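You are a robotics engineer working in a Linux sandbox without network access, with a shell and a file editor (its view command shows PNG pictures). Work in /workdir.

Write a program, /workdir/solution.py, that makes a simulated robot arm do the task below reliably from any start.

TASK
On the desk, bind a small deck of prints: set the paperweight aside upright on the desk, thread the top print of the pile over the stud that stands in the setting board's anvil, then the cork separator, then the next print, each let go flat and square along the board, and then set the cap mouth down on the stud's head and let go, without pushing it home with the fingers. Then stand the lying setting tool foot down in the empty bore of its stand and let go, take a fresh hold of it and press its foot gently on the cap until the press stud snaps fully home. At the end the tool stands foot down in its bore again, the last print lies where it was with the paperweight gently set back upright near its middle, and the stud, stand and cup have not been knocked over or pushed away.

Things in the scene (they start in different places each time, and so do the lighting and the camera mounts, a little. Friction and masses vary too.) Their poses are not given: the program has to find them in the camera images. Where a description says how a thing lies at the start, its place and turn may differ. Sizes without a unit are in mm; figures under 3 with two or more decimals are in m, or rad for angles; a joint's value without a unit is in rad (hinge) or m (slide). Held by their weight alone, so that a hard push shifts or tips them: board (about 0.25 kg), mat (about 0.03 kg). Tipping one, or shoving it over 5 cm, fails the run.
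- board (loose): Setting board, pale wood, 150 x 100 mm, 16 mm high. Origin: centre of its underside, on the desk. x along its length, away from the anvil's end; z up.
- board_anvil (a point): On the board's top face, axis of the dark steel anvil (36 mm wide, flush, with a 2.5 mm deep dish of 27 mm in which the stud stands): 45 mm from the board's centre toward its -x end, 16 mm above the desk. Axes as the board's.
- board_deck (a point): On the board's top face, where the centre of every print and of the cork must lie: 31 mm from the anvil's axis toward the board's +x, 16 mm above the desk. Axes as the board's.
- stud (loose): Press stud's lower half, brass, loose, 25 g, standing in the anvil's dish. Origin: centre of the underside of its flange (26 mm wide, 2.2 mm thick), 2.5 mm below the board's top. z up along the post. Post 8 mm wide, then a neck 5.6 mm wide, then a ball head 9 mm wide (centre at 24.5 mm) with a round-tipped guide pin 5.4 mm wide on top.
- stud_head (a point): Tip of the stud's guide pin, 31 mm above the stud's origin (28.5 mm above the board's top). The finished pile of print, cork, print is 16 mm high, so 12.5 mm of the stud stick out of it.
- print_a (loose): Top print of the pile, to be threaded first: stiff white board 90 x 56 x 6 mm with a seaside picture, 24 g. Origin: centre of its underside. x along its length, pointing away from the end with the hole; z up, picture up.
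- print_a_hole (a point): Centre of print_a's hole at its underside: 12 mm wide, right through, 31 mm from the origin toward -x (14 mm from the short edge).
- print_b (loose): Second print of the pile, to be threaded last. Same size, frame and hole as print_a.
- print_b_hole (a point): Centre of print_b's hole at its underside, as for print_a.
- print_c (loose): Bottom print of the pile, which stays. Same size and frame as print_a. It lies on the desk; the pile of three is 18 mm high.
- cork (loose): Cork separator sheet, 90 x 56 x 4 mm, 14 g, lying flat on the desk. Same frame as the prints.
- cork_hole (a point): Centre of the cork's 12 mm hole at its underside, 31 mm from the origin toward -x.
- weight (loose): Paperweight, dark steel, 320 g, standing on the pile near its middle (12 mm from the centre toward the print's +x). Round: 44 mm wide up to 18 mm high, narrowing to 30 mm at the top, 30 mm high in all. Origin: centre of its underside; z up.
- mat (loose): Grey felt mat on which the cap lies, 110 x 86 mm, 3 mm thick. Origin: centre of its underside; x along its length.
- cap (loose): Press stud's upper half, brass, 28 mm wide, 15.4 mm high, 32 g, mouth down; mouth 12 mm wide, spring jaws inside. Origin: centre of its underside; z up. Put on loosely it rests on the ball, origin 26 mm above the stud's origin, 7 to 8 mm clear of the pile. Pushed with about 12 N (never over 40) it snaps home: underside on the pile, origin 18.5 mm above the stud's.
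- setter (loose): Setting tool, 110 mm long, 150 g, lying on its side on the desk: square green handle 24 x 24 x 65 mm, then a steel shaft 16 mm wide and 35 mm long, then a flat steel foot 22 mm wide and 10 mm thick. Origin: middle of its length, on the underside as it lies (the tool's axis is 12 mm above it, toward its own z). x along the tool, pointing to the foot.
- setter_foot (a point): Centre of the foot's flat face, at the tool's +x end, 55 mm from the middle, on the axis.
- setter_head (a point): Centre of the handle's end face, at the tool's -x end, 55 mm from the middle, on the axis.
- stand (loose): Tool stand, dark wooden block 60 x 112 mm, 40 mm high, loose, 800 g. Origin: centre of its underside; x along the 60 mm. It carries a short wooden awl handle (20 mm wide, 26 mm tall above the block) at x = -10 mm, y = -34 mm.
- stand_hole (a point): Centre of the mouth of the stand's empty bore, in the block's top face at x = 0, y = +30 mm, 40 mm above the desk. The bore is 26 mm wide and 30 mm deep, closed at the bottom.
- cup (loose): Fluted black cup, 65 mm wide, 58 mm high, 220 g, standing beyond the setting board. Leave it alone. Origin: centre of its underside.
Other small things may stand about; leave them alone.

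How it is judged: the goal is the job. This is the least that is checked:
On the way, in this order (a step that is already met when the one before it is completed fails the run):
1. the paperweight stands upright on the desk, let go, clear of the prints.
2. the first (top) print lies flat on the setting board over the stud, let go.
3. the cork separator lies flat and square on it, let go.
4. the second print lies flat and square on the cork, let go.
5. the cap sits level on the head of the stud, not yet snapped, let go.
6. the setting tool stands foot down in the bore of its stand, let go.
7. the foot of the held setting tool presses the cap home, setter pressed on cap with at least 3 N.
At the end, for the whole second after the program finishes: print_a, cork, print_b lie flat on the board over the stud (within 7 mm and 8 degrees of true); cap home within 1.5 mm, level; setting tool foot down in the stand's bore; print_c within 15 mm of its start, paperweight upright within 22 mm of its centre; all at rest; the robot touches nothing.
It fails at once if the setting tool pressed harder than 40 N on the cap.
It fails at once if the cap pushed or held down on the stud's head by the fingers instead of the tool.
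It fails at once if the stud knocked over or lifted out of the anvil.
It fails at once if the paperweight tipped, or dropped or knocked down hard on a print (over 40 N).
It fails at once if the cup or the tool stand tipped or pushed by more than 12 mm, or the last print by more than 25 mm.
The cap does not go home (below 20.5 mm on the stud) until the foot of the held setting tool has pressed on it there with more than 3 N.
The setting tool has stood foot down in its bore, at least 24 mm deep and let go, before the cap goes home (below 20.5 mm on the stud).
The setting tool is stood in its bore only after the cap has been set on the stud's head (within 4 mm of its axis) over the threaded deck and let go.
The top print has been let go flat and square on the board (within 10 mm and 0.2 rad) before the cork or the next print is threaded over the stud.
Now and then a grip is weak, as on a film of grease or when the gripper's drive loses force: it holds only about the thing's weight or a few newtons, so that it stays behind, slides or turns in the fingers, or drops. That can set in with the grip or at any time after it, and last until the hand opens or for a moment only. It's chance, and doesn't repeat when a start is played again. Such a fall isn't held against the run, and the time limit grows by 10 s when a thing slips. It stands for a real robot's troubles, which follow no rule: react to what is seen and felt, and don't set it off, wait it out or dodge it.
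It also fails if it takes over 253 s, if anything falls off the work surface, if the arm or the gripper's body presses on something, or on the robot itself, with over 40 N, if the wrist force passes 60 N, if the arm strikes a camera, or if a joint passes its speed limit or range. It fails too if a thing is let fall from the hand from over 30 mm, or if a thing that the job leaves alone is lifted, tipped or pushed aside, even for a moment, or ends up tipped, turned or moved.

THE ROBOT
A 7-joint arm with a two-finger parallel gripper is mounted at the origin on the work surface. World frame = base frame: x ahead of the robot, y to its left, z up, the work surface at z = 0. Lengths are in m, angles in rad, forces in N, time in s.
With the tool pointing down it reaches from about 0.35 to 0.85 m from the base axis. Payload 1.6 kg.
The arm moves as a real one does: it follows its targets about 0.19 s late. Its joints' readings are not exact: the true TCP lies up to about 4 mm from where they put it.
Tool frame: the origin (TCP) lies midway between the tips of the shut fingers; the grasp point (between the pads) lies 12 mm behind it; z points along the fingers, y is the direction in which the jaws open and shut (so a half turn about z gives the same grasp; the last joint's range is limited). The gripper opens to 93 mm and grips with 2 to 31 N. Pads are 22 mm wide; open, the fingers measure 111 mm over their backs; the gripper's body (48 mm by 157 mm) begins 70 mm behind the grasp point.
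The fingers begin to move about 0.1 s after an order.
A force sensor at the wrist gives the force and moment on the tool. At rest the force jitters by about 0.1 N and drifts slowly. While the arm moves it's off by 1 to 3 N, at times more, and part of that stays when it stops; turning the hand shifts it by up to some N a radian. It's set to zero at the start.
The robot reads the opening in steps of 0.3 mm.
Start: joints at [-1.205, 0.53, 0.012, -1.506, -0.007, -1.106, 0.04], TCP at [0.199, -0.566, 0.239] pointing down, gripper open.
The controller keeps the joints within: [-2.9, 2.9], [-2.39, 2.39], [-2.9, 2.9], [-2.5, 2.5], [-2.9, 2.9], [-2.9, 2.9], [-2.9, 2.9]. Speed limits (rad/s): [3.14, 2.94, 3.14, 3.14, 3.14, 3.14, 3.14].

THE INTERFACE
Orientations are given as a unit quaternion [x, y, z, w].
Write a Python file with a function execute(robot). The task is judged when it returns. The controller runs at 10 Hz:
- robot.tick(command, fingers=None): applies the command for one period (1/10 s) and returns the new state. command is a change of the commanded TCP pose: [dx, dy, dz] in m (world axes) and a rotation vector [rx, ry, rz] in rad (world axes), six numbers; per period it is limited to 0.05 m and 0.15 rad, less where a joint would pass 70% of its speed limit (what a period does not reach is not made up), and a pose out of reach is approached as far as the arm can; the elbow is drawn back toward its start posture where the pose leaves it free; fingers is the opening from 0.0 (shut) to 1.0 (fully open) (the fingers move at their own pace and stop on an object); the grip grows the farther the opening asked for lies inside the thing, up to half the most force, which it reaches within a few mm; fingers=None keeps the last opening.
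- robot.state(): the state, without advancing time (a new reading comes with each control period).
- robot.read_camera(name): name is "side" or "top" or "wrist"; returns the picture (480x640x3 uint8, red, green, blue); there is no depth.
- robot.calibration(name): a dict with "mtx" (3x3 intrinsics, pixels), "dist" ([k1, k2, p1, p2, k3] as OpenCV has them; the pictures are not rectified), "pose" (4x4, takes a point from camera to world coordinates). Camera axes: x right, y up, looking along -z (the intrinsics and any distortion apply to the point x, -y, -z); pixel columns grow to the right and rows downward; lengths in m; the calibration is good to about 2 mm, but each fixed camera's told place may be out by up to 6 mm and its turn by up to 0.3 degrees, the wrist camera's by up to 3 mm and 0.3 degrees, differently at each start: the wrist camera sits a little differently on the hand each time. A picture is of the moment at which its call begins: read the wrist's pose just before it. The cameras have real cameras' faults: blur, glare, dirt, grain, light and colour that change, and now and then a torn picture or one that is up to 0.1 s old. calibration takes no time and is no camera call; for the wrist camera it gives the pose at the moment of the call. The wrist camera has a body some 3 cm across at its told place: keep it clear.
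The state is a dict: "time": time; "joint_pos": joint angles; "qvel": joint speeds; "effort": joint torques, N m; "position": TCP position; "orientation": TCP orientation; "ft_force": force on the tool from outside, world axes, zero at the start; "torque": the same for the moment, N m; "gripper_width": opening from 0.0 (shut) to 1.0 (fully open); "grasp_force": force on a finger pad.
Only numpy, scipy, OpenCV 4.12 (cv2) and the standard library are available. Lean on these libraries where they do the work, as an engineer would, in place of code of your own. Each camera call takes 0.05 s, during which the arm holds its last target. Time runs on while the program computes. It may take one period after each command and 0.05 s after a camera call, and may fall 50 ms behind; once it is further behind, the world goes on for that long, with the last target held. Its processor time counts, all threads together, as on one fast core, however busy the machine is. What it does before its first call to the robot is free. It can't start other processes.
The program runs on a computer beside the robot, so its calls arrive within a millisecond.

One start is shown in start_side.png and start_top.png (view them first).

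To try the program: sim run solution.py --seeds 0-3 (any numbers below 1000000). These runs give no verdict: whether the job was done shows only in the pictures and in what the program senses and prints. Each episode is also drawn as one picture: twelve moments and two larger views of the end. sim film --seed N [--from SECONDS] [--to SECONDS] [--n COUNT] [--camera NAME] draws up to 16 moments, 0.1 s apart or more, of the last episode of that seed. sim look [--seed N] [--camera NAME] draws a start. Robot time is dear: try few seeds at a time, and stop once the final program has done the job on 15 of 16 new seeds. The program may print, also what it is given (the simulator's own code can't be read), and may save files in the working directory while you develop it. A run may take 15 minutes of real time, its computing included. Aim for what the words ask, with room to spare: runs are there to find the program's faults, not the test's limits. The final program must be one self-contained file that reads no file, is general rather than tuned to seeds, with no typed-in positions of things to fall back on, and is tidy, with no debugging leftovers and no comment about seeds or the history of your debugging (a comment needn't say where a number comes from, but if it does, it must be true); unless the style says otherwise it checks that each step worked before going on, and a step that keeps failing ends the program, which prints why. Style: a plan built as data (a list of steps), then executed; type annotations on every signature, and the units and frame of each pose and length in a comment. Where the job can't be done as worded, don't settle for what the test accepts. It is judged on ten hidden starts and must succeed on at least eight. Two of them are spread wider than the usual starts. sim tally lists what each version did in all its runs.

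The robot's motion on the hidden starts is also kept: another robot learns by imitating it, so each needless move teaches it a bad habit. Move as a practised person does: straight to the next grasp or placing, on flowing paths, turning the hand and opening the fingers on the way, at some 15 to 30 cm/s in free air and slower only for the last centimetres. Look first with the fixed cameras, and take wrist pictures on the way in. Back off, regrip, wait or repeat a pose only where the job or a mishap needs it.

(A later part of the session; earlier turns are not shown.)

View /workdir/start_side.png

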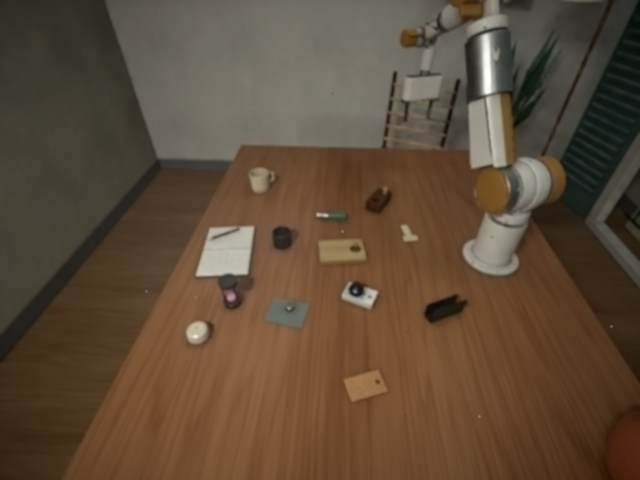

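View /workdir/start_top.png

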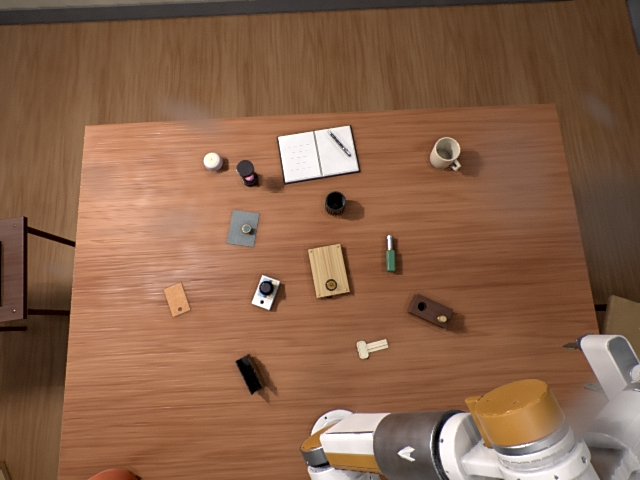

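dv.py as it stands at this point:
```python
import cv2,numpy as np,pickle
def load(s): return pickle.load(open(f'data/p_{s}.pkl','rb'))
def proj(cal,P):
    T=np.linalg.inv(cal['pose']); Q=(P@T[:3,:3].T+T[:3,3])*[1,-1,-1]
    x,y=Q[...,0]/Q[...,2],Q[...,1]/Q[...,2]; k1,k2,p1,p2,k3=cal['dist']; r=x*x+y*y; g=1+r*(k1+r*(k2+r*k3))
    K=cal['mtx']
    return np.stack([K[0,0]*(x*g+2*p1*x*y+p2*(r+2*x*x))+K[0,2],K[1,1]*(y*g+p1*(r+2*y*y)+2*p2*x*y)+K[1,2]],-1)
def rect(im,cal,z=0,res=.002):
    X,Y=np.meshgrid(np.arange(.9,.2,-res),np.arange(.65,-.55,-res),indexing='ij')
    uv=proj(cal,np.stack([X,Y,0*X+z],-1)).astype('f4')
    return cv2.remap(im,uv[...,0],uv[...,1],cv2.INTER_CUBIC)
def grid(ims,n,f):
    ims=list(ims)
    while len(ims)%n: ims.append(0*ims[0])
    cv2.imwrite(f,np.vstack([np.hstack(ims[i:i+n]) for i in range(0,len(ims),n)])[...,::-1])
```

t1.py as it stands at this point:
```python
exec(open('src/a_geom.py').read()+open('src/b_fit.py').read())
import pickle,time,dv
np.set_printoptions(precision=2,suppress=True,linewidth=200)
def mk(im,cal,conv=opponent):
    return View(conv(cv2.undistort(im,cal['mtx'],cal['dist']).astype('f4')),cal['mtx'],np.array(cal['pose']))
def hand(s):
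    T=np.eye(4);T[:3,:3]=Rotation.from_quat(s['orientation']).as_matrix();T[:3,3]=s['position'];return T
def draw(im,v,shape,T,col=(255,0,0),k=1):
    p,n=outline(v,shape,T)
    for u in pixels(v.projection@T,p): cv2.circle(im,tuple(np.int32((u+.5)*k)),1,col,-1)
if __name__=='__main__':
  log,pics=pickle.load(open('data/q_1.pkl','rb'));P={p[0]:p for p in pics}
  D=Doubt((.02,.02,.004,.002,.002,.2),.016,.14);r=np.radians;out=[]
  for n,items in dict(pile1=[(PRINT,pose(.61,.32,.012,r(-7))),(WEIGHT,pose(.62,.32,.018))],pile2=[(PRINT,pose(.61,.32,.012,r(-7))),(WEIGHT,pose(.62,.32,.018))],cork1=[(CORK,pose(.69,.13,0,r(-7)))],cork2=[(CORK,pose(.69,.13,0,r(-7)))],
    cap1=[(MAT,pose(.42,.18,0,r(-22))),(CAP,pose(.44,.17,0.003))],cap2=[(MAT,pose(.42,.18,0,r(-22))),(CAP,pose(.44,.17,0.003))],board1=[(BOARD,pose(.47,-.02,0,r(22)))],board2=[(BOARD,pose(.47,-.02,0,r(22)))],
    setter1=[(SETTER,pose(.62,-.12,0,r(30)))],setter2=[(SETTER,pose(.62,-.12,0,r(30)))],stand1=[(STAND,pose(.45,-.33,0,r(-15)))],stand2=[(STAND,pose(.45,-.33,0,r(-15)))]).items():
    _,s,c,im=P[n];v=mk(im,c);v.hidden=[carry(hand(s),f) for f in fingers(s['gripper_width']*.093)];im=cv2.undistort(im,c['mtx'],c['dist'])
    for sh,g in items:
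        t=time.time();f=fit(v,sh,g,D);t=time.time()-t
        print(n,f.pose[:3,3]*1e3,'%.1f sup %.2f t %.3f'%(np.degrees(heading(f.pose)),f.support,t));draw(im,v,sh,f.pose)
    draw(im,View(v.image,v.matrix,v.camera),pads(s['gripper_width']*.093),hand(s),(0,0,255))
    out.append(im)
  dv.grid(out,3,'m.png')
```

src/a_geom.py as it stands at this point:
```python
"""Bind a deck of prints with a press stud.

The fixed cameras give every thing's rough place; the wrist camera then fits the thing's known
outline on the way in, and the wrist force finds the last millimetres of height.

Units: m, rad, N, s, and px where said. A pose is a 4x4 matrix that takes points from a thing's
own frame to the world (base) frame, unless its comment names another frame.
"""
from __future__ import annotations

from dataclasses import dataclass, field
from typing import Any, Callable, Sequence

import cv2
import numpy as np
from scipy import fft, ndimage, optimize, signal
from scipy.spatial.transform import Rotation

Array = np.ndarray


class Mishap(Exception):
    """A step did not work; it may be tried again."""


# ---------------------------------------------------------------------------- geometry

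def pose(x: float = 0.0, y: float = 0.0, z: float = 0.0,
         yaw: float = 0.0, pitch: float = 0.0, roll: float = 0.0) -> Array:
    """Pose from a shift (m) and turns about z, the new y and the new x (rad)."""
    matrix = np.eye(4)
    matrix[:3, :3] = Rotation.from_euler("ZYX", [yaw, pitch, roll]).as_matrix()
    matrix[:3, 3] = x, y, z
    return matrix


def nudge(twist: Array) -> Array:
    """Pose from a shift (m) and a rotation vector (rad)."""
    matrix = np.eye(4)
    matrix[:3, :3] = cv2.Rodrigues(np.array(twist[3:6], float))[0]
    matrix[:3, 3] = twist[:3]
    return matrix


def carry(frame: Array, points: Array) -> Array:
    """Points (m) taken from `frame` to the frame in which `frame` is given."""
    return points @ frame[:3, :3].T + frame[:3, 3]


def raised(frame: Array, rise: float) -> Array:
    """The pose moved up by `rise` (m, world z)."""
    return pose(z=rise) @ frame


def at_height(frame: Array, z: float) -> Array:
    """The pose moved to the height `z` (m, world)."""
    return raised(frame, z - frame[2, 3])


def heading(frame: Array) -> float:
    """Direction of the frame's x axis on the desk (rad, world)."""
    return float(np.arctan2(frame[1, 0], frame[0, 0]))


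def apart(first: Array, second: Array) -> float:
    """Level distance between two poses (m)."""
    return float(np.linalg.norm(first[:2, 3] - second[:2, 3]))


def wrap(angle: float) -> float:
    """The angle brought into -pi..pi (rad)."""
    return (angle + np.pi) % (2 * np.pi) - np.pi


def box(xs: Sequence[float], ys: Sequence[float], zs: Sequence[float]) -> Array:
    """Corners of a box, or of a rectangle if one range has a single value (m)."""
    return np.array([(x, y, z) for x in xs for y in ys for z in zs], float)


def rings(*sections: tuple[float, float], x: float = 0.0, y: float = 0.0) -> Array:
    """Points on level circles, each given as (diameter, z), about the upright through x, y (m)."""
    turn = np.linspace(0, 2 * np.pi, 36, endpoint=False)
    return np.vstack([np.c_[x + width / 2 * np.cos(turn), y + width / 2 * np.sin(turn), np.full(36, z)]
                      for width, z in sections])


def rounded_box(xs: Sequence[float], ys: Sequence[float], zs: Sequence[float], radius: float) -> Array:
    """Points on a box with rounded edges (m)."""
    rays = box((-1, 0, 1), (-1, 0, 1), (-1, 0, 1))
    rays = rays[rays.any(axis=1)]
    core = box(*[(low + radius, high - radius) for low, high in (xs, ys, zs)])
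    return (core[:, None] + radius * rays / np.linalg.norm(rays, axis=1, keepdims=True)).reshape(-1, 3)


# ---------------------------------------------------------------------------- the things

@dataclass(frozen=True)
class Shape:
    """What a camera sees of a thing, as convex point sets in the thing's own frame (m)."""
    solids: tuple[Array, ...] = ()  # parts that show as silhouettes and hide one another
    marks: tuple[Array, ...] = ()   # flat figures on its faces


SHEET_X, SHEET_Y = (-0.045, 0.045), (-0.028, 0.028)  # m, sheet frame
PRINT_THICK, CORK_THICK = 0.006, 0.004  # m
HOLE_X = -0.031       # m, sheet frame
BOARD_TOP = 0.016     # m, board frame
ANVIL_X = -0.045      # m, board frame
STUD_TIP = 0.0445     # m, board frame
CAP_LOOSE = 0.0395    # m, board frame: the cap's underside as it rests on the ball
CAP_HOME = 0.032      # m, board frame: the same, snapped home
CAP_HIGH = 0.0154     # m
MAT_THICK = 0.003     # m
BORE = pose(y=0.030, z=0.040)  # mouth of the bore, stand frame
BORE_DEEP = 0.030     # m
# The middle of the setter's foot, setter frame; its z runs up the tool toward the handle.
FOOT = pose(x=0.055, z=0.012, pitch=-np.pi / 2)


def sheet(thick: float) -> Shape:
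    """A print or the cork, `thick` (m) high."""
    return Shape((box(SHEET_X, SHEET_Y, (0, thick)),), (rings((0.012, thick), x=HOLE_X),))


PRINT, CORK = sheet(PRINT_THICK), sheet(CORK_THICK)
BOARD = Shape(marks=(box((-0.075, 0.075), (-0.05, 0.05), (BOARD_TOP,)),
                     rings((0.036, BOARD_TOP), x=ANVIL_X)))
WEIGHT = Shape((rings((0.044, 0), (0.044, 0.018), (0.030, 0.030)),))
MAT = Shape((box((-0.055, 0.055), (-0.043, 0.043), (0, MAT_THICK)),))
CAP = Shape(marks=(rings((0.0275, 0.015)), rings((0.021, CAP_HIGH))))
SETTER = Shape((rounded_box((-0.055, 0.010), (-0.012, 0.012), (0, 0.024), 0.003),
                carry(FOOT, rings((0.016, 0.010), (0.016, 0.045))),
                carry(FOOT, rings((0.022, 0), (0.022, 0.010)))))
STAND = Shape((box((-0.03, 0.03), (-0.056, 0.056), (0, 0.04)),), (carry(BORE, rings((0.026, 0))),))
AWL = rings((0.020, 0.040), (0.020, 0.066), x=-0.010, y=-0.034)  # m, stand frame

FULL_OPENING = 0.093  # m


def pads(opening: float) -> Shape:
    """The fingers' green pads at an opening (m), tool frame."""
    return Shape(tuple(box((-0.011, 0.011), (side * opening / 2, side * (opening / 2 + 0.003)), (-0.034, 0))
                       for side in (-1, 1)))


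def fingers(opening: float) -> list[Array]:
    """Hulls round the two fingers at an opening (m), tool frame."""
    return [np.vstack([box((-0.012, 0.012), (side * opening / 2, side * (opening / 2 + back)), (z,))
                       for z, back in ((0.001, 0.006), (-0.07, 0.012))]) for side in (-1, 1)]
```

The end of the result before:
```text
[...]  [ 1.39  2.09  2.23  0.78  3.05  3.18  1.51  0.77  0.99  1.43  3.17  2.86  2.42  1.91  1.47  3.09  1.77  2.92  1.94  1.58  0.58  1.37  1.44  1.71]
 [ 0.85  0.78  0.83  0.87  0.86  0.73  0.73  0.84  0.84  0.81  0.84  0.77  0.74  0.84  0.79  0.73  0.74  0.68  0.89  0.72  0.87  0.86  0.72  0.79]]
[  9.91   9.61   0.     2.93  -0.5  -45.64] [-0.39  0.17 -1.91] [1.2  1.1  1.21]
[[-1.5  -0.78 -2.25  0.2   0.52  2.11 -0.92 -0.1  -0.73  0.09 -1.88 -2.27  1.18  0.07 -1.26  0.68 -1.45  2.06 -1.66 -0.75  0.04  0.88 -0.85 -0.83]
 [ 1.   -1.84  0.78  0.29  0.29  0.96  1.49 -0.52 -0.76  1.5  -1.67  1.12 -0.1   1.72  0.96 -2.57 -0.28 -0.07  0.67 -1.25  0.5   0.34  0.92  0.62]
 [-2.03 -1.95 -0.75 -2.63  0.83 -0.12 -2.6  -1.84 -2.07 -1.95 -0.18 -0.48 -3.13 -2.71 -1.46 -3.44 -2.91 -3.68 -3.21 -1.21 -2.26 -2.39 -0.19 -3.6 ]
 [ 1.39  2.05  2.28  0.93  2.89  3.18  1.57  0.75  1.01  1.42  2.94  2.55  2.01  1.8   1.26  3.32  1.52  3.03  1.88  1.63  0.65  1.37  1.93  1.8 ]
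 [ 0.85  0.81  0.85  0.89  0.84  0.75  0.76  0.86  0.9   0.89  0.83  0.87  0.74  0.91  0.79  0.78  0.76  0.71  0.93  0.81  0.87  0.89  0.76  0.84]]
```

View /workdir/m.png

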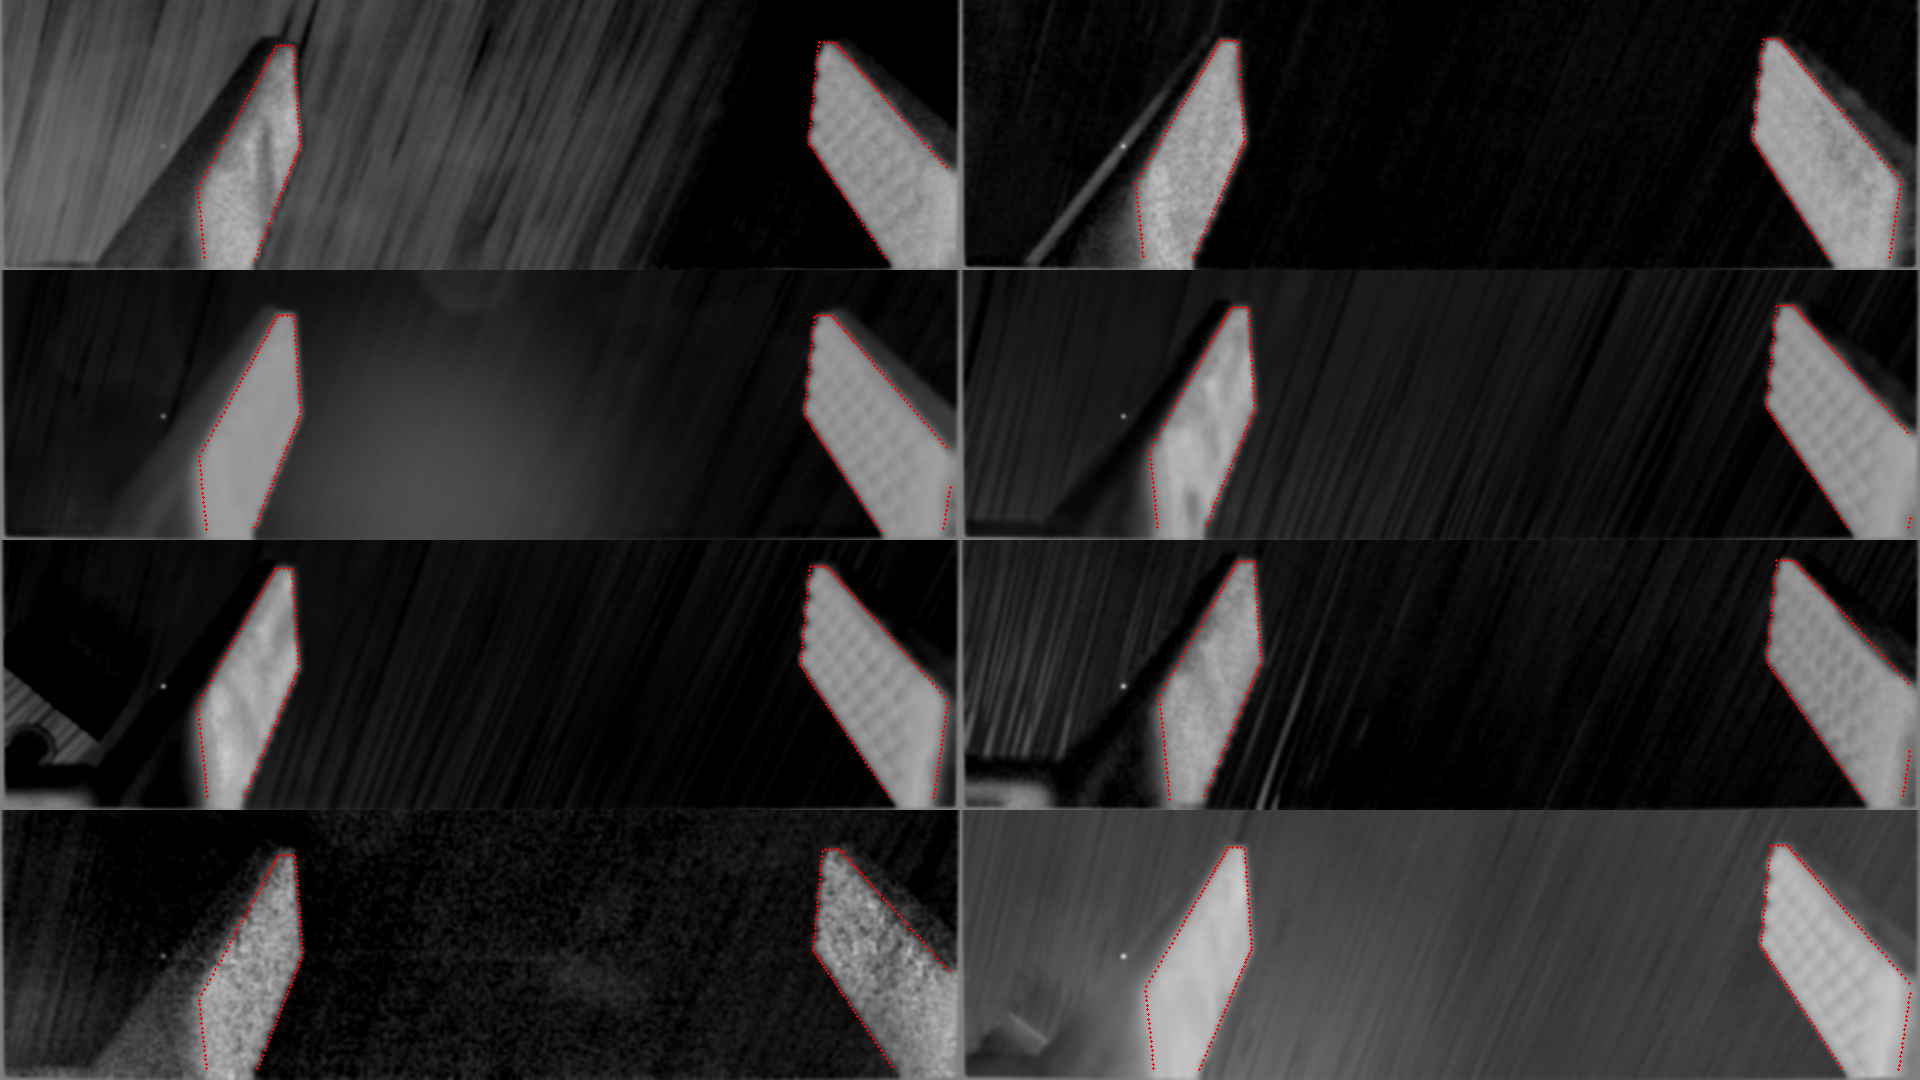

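```bash
cd /workdir; python3 - <<'E'
s=open('src/a_geom.py').read()
s=s.replace("box((-0.011, 0.011), (side * opening / 2, side * (opening / 2 + 0.003)), (-0.034, 0))","box((-0.01, 0.01), (side * opening / 2, side * (opening / 2 + 0.003)), (-0.047, -0.002))")
open('src/a_geom.py','w').write(s)
E
cat > src/c_survey.py <<'E'
# ---------------------------------------------------------------------------- survey of the desk

CELL = 0.003  # m
# World x and y (m) of the cells of a plan of the desk that covers the arm's reach.
PLAN_X, PLAN_Y = np.meshgrid(np.arange(0.2, 0.92, CELL), np.arange(-0.62, 0.66, CELL), indexing="ij")


@dataclass(frozen=True)
class Pattern:
    """How a thing looks from above."""
    height: float  # m above the desk of the face that shows
    # Scores in -1..1 a cell that is lighter, bluer and greener than the desk by these log ratios.
    tint: Callable[[Array, Array, Array], Array]
    # (x, y, length, width, tint), m in the thing's frame; a width of 0 makes a disc.
    patches: tuple[tuple[float, float, float, float, float], ...]

    def distances(self, x: Array, y: Array, yaw: float) -> list[Array]:
        """Signed distance (m) to each patch from places x, y (m, world axes, from the thing's origin)."""
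        u, v = x * np.cos(yaw) + y * np.sin(yaw), y * np.cos(yaw) - x * np.sin(yaw)
        return [np.maximum(abs(u - px) - length / 2, abs(v - py) - width / 2) if width
                else np.hypot(u - px, v - py) - length / 2 for px, py, length, width, _ in self.patches]

    def gap(self, frame: Array) -> Array:
        """Distance (m) of every cell of the plan from the thing at the pose `frame`."""
        return np.min(self.distances(PLAN_X - frame[0, 3], PLAN_Y - frame[1, 3], heading(frame)), axis=0)

    def template(self, yaw: float) -> Array:
        """Edge field and tint of the thing turned by `yaw` (rad), as three layers of plan cells."""
        half = int(max(np.hypot(x, y) + np.hypot(a, b) / 2 for x, y, a, b, _ in self.patches) / CELL) + 3
        x, y = np.mgrid[-half:half + 1, -half:half + 1] * CELL
        paint = np.zeros(x.shape, np.float32)
        for distance, patch in zip(self.distances(x, y, yaw), self.patches):
            paint += np.clip(0.5 - distance / CELL, 0, 1) * (patch[4] - paint)
        edges = edge_field(paint, 0.01)
        near = ndimage.binary_dilation(paint != 0, iterations=3)
        tint = (paint - paint[near].mean()) * near
        return np.float32([*np.moveaxis(edges, 2, 0) / np.linalg.norm(edges, axis=2).sum(), 2 * tint / abs(tint).sum()])


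# In the order in which they are sought: the plainest to see come first.
PATTERNS = {
    "board": Pattern(BOARD_TOP, lambda light, blue, green: np.tanh(light / 0.2),
                     ((0, 0, 0.15, 0.1, 1), (ANVIL_X, 0, 0.036, 0, -1))),
    "pile": Pattern(0.018, lambda light, blue, green: np.tanh((light + 0.3 * blue) / 0.3),
                    ((0, 0, 0.09, 0.056, 1), (0.012, 0, 0.044, 0, -1), (HOLE_X, 0, 0.012, 0, -1))),
    "setter": Pattern(0.018, lambda light, blue, green: np.tanh(green / 0.25),
                      ((-0.0225, 0, 0.065, 0.024, 1), (0.0325, 0, 0.045, 0.018, 0.4))),
    "mat": Pattern(MAT_THICK, lambda light, blue, green: np.tanh(blue / 0.25) * (abs(light) < 0.9),
                   ((0, 0, 0.11, 0.086, 1),)),
    "stand": Pattern(0.04, lambda light, blue, green: np.tanh(-light / 0.9),
                     ((0, 0, 0.06, 0.112, 0.6), (0, 0.03, 0.026, 0, 1.2), (-0.01, -0.04, 0.022, 0, -0.4))),
    "cup": Pattern(0.058, lambda light, blue, green: np.tanh(-light / 0.9), ((0, 0, 0.065, 0, 1),)),
    "cork": Pattern(CORK_THICK,
                    lambda light, blue, green: (np.tanh(green / 0.04) + np.tanh(light / 0.15)) / 2
                    - 2 * np.clip(blue - 0.25, 0, 0.5),
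                    ((0, 0, 0.09, 0.056, 1), (HOLE_X, 0, 0.012, 0, -0.5))),
}
CAP_PATTERN = Pattern(0.018, lambda light, blue, green: np.tanh(-blue / 0.3),
                      ((0, 0, 0.029, 0, 1), (0, 0, 0.02, 0, -0.5)))
OUTWARD = np.radians(np.arange(-75, 76, 7.5))  # rad, world: headings of things that point away from the robot


def contrast(view: View, height: float) -> Array:
    """Plan of an RGB picture at `height` (m), as log ratios of its colours to the bare desk nearby."""
    cells = [[0, CELL, PLAN_X[0, 0]], [CELL, 0, PLAN_Y[0, 0]], [0, 0, height], [0, 0, 1]]
    plan = cv2.warpPerspective(view.image, view.projection @ cells, PLAN_X.shape[::-1],
                               flags=cv2.INTER_LINEAR | cv2.WARP_INVERSE_MAP, borderMode=cv2.BORDER_REPLICATE)
    small = cv2.resize(plan, None, fx=0.25, fy=0.25, interpolation=cv2.INTER_AREA).astype(np.uint8)
    desk = cv2.resize(cv2.medianBlur(small, 21).astype(np.float32), PLAN_X.shape[::-1])
    return np.log((plan + 8) / (desk + 8))


def likeness(view: View, pattern: Pattern, yaws: Array) -> Array:
    """How well the pattern's edges and tint both match, for each yaw (rad) and each cell of the plan."""
    ratios = contrast(view, pattern.height)
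    red, green, blue = np.moveaxis(ratios, 2, 0)
    tint = pattern.tint((red + green + blue) / 3, blue - red, green - (2 * red + blue) / 3)
    size = [fft.next_fast_len(n + 32, real=True) for n in PLAN_X.shape]
    spectrum = fft.rfft2(np.float32([*np.moveaxis(edge_field(ratios), 2, 0), tint]), size)
    scores = []
    for yaw in yaws:
        template = pattern.template(yaw)
        half = template.shape[1] // 2
        product = spectrum * fft.rfft2(template[:, ::-1, ::-1], size)
        matches = fft.irfft2(np.array([product[0] + product[1], product[2]]), size)
        edges, tints = matches[:, half:half + PLAN_X.shape[0], half:half + PLAN_X.shape[1]]
        scores.append(edges.clip(0) * (tints + 0.3).clip(0))
    return np.array(scores)


def spot(views: Sequence[View], pattern: Pattern, allowed: Array, yaws: Array) -> Array:
    """Pose on the desk, among the allowed cells, at which the views best show the pattern."""
    scores = likeness(views[0], pattern, yaws)
    for view in views[1:]:
        # The cameras' told places disagree by up to some cells.
        scores += np.array([cv2.dilate(layer, np.ones((3, 3))) for layer in likeness(view, pattern, yaws)])
    turn, row, column = np.unravel_index(np.argmax(scores * allowed), scores.shape)
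    return pose(PLAN_X[row, column], PLAN_Y[row, column], yaw=yaws[turn])


def survey(top: View, side: View) -> dict[str, Array]:
    """Rough poses of all the things, with their origins at the desk's height."""
    found, allowed = {}, np.hypot(PLAN_X, PLAN_Y) < 0.9
    for name, pattern in PATTERNS.items():
        # The cork is nearly the colour of the desk, and may lie in the top camera's glare.
        found[name] = spot((top, side) if name == "cork" else (top,), pattern, allowed,
                           np.zeros(1) if name == "cup" else OUTWARD)
        allowed &= pattern.gap(found[name]) > 0.012
    found["cap"] = spot((top,), CAP_PATTERN, PATTERNS["mat"].gap(found["mat"]) < -0.012, np.zeros(1))
    return found


def parking_place(top: View, found: dict[str, Array]) -> Array:
    """Pose of a bare place on the desk for the paperweight, near the pile and out of every grasp's way."""
    room = np.min([pattern.gap(found[name]) for name, pattern in PATTERNS.items()], axis=0)
    strange = np.abs(cv2.GaussianBlur(contrast(top, 0.0), (0, 0), 1.5)).max(axis=2) > 0.35
    bare = ndimage.distance_transform_edt(~strange) * CELL
    start = found["pile"] @ pose(x=0.012)
    way = np.hypot(PLAN_X - start[0, 3], PLAN_Y - start[1, 3])
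    cost = (way + 20 * (0.068 - room).clip(0) + 5 * (0.07 - bare).clip(0)
            + 10 * (abs(np.hypot(PLAN_X, PLAN_Y) - 0.55) - 0.15).clip(0))
    cell = np.unravel_index(cost.argmin(), cost.shape)
    return pose(PLAN_X[cell], PLAN_Y[cell], yaw=heading(start))


E
cat > t3.py <<'E'
exec(open('src/a_geom.py').read()+open('src/b_fit.py').read()+open('src/c_survey.py').read())
import dv,time,sys
def mk(ims,cal): return View(cv2.undistort(np.mean(ims[:2],0,dtype='f4'),cal['mtx'],cal['dist']),cal['mtx'],np.array(cal['pose']))
out=[]
_s=spot;marg=[]
def spot(views,pattern,allowed,yaws):
    T=_s(views,pattern,allowed,yaws)
    sc=sum(likeness(v,pattern,yaws) for v in views).max(0)*allowed
    marg.append((sc*(np.hypot(PLAN_X-T[0,3],PLAN_Y-T[1,3])>(.015 if pattern is CAP_PATTERN else .03))).max()/sc.max());return T
for s in range(24):
    d=dv.load(s);top,side=mk(d['top'],d['top_cal']),mk(d['side'],d['side_cal']);marg.clear()
    t=time.time();F=survey(top,side);P=parking_place(top,F);print(s,'%.2f'%((time.time()-t)/2),{k:round(float(m),2) for k,m in zip(F,marg)})
    im=dv.rect(d['top'][0],d['top_cal'],.01,.0025).copy()
    px=lambda p:(int((.65-p[1])/.0025),int((.9-p[0])/.0025))
    for k,T in F.items(): cv2.line(im,px(T[:2,3]),px(T[:2,3]+(.04 if k not in('cap','cup') else .003)*T[:2,0]),(255,0,0) if k!='cap' else (0,255,0),2)
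    cv2.circle(im,px(P[:2,3]),9,(0,0,255),2);out.append(im)
dv.grid(out,4,'m.png')
E
python3 t3.py
```

View /workdir/m.png

```text
0 0.91 {'board': 0.17, 'pile': 0.21, 'setter': 0.46, 'mat': 0.37, 'stand': 0.47, 'cup': 0.6, 'cork': 0.38, 'cap': 0.34}
1 0.58 {'board': 0.22, 'pile': 0.23, 'setter': 0.53, 'mat': 0.43, 'stand': 0.7, 'cup': 0.42, 'cork': 0.38, 'cap': 0.6}
2 0.74 {'board': 0.29, 'pile': 0.16, 'setter': 0.4, 'mat': 0.57, 'stand': 0.54, 'cup': 0.65, 'cork': 0.29, 'cap': 0.39}
3 0.71 {'board': 0.23, 'pile': 0.21, 'setter': 0.39, 'mat': 0.43, 'stand': 0.8, 'cup': 0.82, 'cork': 0.37, 'cap': 0.47}
4 0.60 {'board': 0.22, 'pile': 0.18, 'setter': 0.37, 'mat': 0.43, 'stand': 0.78, 'cup': 0.66, 'cork': 0.3, 'cap': 0.43}
5 0.75 {'board': 0.2, 'pile': 0.28, 'setter': 0.39, 'mat': 0.32, 'stand': 0.79, 'cup': 0.58, 'cork': 0.28, 'cap': 0.58}
6 0.59 {'board': 0.19, 'pile': 0.17, 'setter': 0.43, 'mat': 0.43, 'stand': 0.55, 'cup': 0.46, 'cork': 0.46, 'cap': 0.88}
7 0.56 {'board': 0.2, 'pile': 0.21, 'setter': 0.44, 'mat': 0.29, 'stand': 0.83, 'cup': 0.8, 'cork': 0.22, 'cap': 0.57}
8 0.57 {'board': 0.23, 'pile': 0.25, 'setter': 0.49, 'mat': 0.36, 'stand': 0.57, 'cup': 0.59, 'cork': 0.29, 'cap': 0.53}
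9 0.58 {'board': 0.24, 'pile': 0.26, 'setter': 0.4, 'mat': 0.44, 'stand': 0.63, 'cup': 0.55, 'cork': 0.34, 'cap': 0.73}
10 0.55 {'board': 0.19, 'pile': 0.26, 'setter': 0.48, 'mat': 0.34, 'stand': 0.67, 'cup': 0.58, 'cork': 0.37, 'cap': 0.29}
11 0.57 {'board': 0.21, 'pile': 0.28, 'setter': 0.27, 'mat': 0.3, 'stand': 0.67, 'cup': 0.59, 'cork': 0.68, 'cap': 0.62}
12 0.58 {'board': 0.2, 'pile': 0.24, 'setter': 0.47, 'mat': 0.56, 'stand': 0.66, 'cup': 0.64, 'cork': 0.23, 'cap': 0.59}
13 0.57 {'board': 0.2, 'pile': 0.22, 'setter': 0.46, 'mat': 0.4, 'stand': 0.83, 'cup': 0.67, 'cork': 0.48, 'cap': 0.25}
14 0.55 {'board': 0.18, 'pile': 0.16, 'setter': 0.43, 'mat': 0.37, 'stand': 0.77, 'cup': 0.59, 'cork': 0.39, 'cap': 0.18}
15 0.58 {'board': 0.18, 'pile': 0.23, 'setter': 0.4, 'mat': 0.39, 'stand': 0.62, 'cup': 0.51, 'cork': 0.44, 'cap': 0.24}
16 0.60 {'board': 0.2, 'pile': 0.21, 'setter': 0.45, 'mat': 0.32, 'stand': 0.48, 'cup': 0.45, 'cork': 0.62, 'cap': 0.46}
17 0.58 {'board': 0.19, 'pile': 0.21, 'setter': 0.5, 'mat': 0.3, 'stand': 0.85, 'cup': 0.9, 'cork': 0.37, 'cap': 0.24}
18 0.68 {'board': 0.22, 'pile': 0.33, 'setter': 0.38, 'mat': 0.43, 'stand': 0.67, 'cup': 0.54, 'cork': 0.54, 'cap': 0.54}
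19 0.78 {'board': 0.2, 'pile': 0.16, 'setter': 0.47, 'mat': 0.4, 'stand': 0.81, 'cup': 0.58, 'cork': 0.51, 'cap': 0.19}
20 0.59 {'board': 0.22, 'pile': 0.17, 'setter': 0.43, 'mat': 0.33, 'stand': 0.83, 'cup': 0.69, 'cork': 0.31, 'cap': 0.46}
21 0.73 {'board': 0.25, 'pile': 0.19, 'setter': 0.4, 'mat': 0.34, 'stand': 0.57, 'cup': 0.61, 'cork': 0.58, 'cap': 0.38}
22 0.59 {'board': 0.21, 'pile': 0.23, 'setter': 0.43, 'mat': 0.29, 'stand': 0.76, 'cup': 0.74, 'cork': 0.26, 'cap': 0.19}
23 0.57 {'board': 0.2, 'pile': 0.22, 'setter': 0.43, 'mat': 0.36, 'stand': 0.85, 'cup': 0.64, 'cork': 0.3, 'cap': 0.31}
```

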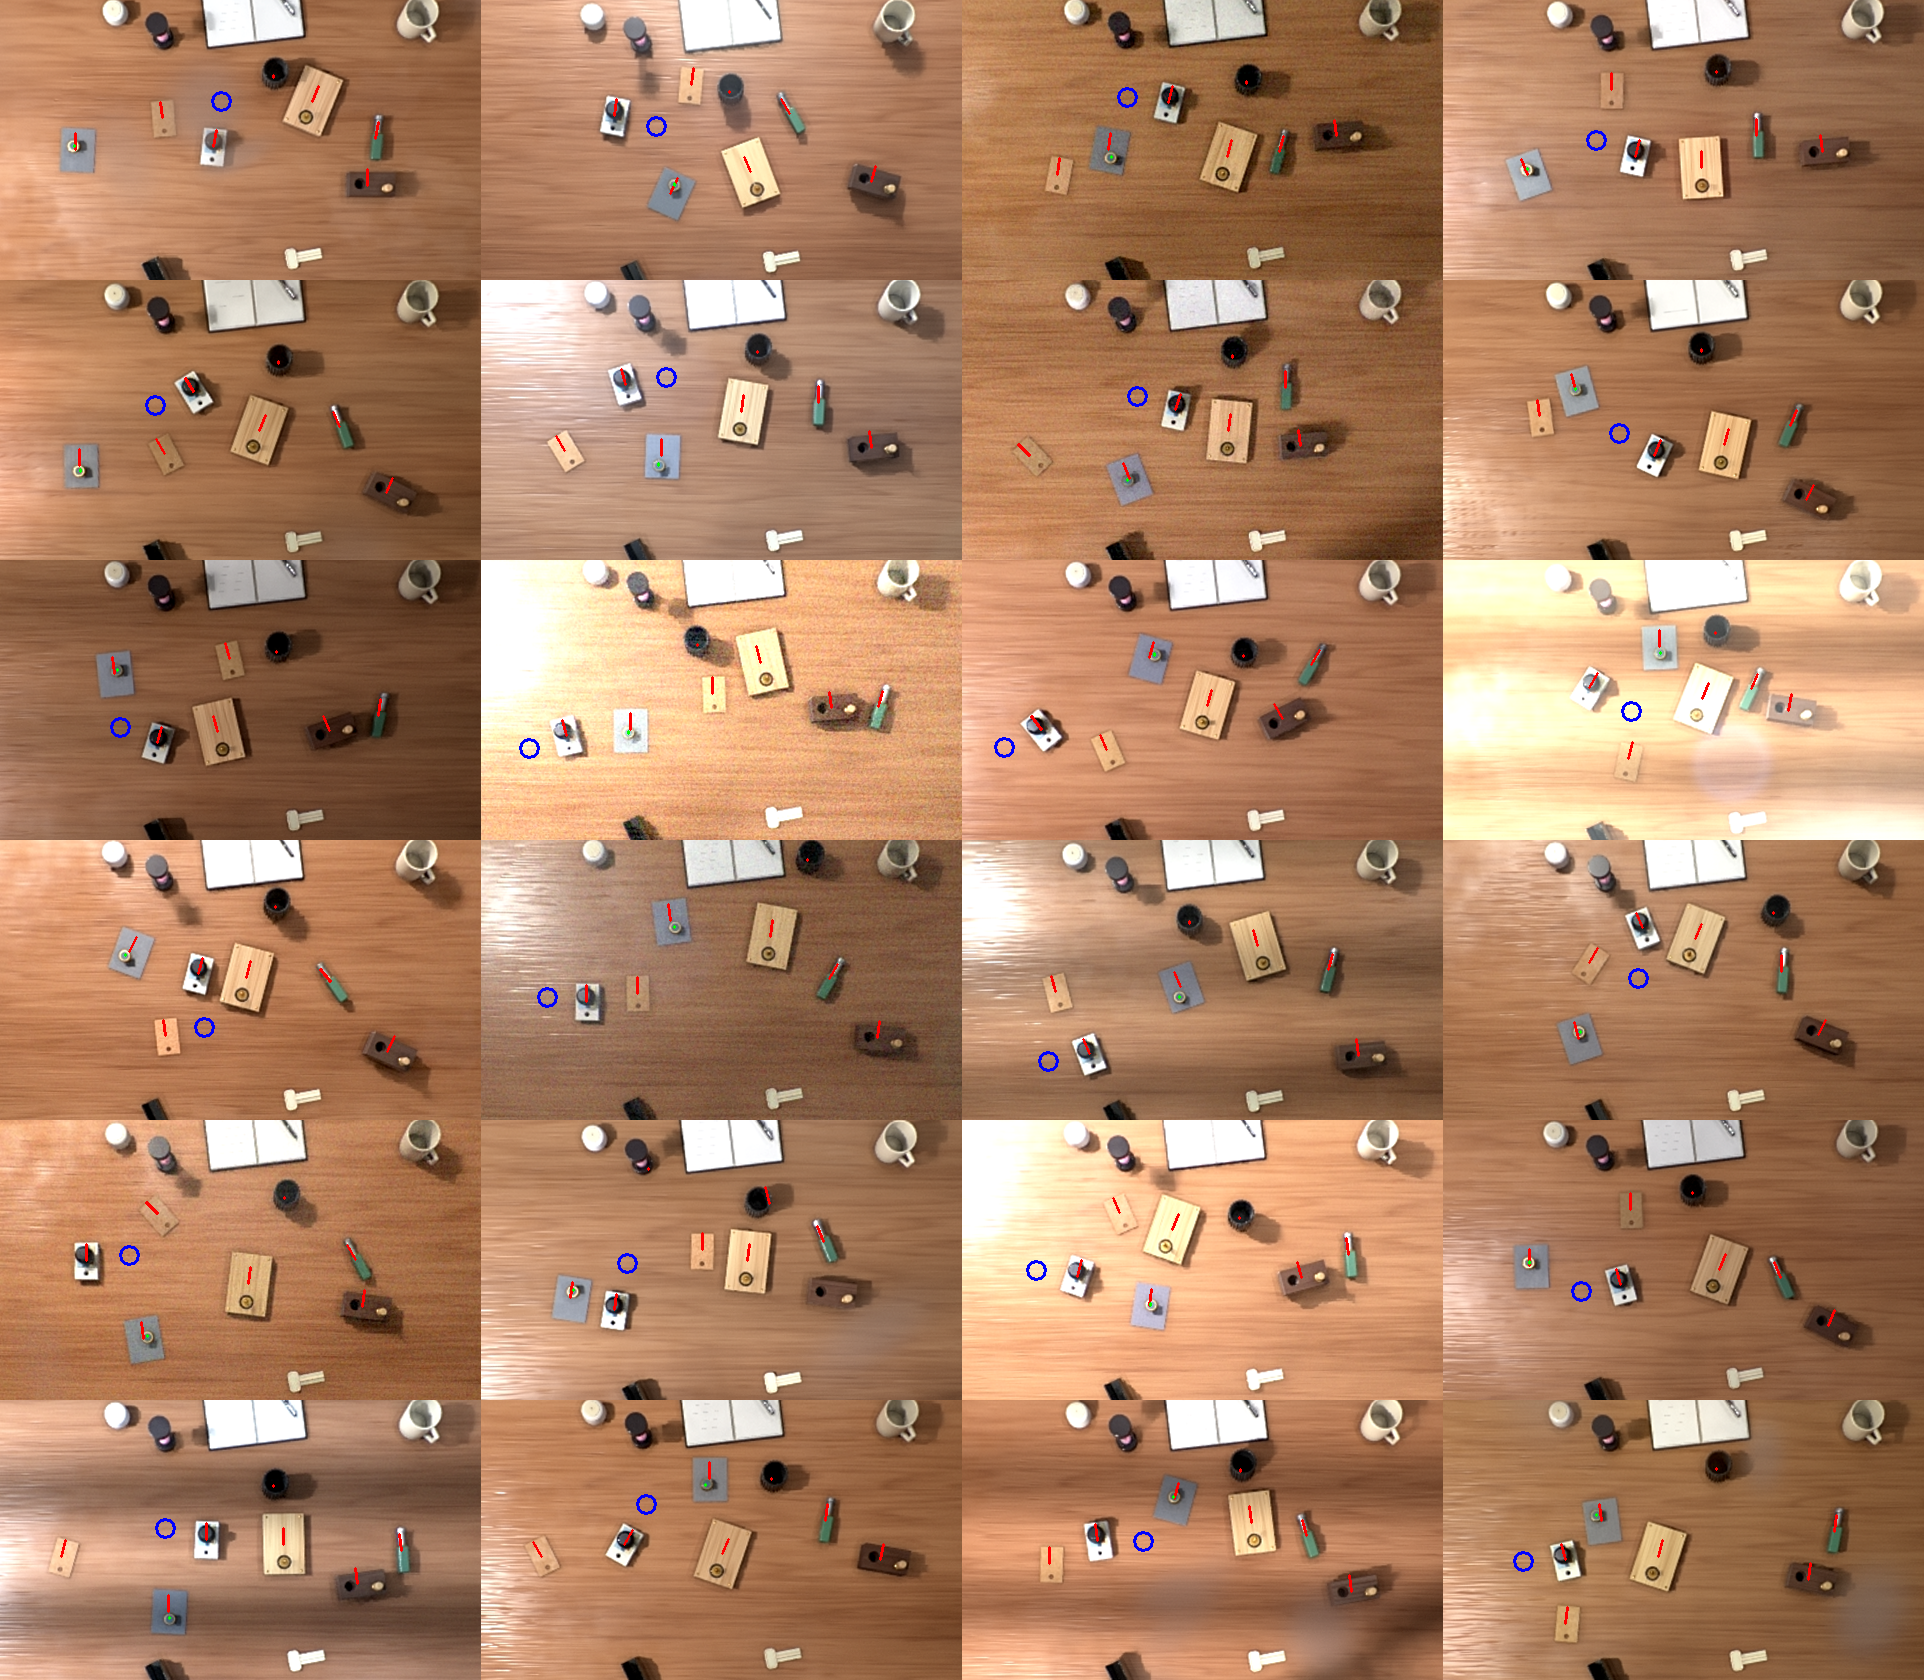

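```bash
cd /workdir; cat > t4.py <<'E'
exec(open('t3.py').read().split('out=[]')[0])
import pickle
V=[];GT=[]
for s in range(24):
    d=dv.load(s);top,side=mk(d['top'],d['top_cal']),mk(d['side'],d['side_cal']);F=survey(top,side)
    if s==17: F['stand']=pose(.465,-.225,yaw=-.1);F['cup']=pose(.68,-.04)
    V.append((top,side));GT.append(F)
    r=contrast(top,.04);m=PATTERNS['stand'].gap(F['stand'])<-.004;c=contrast(top,.058)[PATTERNS['cup'].gap(F['cup'])<0]
    f=lambda a:(round(float(np.median(a.mean(1))),2),round(float(np.median(a[:,2]-a[:,0])),2),round(float(np.median(a[:,1]-(2*a[:,0]+a[:,2])/3)),2))
    if s%2: print(s,f(r[m]),f(c))
def test(name,p,ex,yaws=OUTWARD):
    R=[]
    for (top,side),F in zip(V,GT):
        sc=likeness(top,p,yaws).max(0)*(np.hypot(PLAN_X,PLAN_Y)<.9)
        for e in ex: sc*=PATTERNS[e].gap(F[e])>.012
        near=np.hypot(PLAN_X-F[name][0,3],PLAN_Y-F[name][1,3])<.03
        R.append((sc*~near).max()/(sc*near).max())
    print(name,np.sort(R)[::-1][:8].round(2),np.argsort(R)[::-1][:3])
ex=['board','pile','setter','mat']
for tint in (lambda l,b,g:np.tanh(-l/.9),lambda l,b,g:np.tanh(-l/.5),lambda l,b,g:np.tanh((-l-g*3)/.7),lambda l,b,g:np.tanh(-l/.5)-np.clip(g*5-.2,0,1)):
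  for pat in (((0,0,.06,.112,.6),(0,.03,.026,0,1.2),(-.01,-.04,.022,0,-.4)),((0,0.003,.064,.122,1),(0,.03,.026,0,1.5),(-.008,-.04,.022,0,-1)),((0,0.003,.064,.122,1),(-.008,-.04,.022,0,-3))):
    test('stand',Pattern(.04,tint,pat),ex)
for tint in (lambda l,b,g:np.tanh(-l/.9),lambda l,b,g:np.tanh(-l/1.5),lambda l,b,g:np.tanh((b-l)/2)):
  for pat in (((0,0,.065,0,1),),((-.004,0,.07,0,1),)): test('cup',Pattern(.058,tint,pat),ex+['stand'],[0]);test('cup',Pattern(.058,tint,pat),ex,[0])
E
python3 t4.py
```

```text
1 (-0.41, 0.3, 0.02) (-0.81, 0.52, 0.12)
3 (-0.27, 0.12, -0.05) (-1.34, 0.02, -0.01)
5 (-0.39, 0.16, -0.01) (-1.24, 0.44, 0.07)
7 (-0.49, -0.05, -0.06) (-1.82, 0.41, 0.05)
9 (-0.47, 0.1, -0.03) (-1.15, 0.58, 0.04)
11 (-0.12, 0.2, 0.0) (-0.77, 0.47, 0.07)
13 (-0.3, 0.14, -0.01) (-1.43, 0.63, 0.1)
15 (-0.51, 0.08, -0.05) (-1.4, 0.62, 0.12)
17 (-0.3, 0.07, -0.06) (-1.6, 0.57, 0.07)
19 (-0.6, 0.16, -0.07) (-1.97, 0.47, 0.03)
21 (-0.64, 0.06, -0.05) (-2.24, 0.57, 0.07)
23 (-0.43, 0.1, -0.06) (-1.68, -0.4, -0.05)
stand [1.18 0.85 0.83 0.83 0.83 0.81 0.8  0.79] [17 23 13]
stand [1.12 0.98 0.93 0.93 0.93 0.85 0.83 0.82] [17  3  7]
stand [0.99 0.84 0.84 0.79 0.73 0.72 0.7  0.69] [17 11  3]
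stand [1.09 0.83 0.78 0.78 0.78 0.71 0.71 0.7 ] [17 13 19]
stand [1.   0.89 0.87 0.83 0.79 0.75 0.74 0.72] [17 11  3]
stand [0.8  0.75 0.68 0.64 0.59 0.58 0.58 0.57] [17 11  3]
stand [0.96 0.75 0.74 0.72 0.72 0.71 0.71 0.7 ] [17 20 13]
stand [0.86 0.79 0.79 0.78 0.76 0.74 0.71 0.7 ] [17  3 14]
stand [0.7  0.63 0.61 0.6  0.59 0.55 0.54 0.53] [17  3 11]
stand [0.94 0.76 0.73 0.72 0.67 0.67 0.67 0.63] [17 23 19]
stand [0.88 0.82 0.76 0.76 0.69 0.68 0.62 0.6 ] [17  3 11]
stand [0.69 0.62 0.61 0.59 0.57 0.54 0.54 0.5 ] [17  3 11]
cup [0.82 0.8  0.74 0.69 0.67 0.66 0.65 0.64] [ 3  7 22]
cup [0.82 0.8  0.74 0.69 0.67 0.66 0.65 0.64] [ 3  7 22]
cup [0.67 0.65 0.62 0.59 0.58 0.57 0.55 0.54] [13  3 19]
cup [0.67 0.65 0.62 0.59 0.58 0.57 0.55 0.54] [13  3 19]
cup [0.8  0.75 0.63 0.62 0.62 0.6  0.59 0.57] [3 7 4]
cup [0.8  0.75 0.63 0.62 0.62 0.6  0.59 0.57] [3 7 4]
cup [0.63 0.61 0.58 0.55 0.54 0.53 0.51 0.51] [ 3 13 19]
cup [0.63 0.61 0.58 0.55 0.54 0.53 0.51 0.51] [ 3 13 19]
cup [0.82 0.65 0.64 0.62 0.6  0.55 0.53 0.53] [ 3  7 23]
cup [0.82 0.65 0.64 0.62 0.6  0.55 0.53 0.53] [ 3  7 23]
cup [0.65 0.58 0.55 0.54 0.5  0.5  0.49 0.49] [ 3 13 23]
cup [0.65 0.58 0.55 0.54 0.5  0.5  0.49 0.49] [ 3 13 23]
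```

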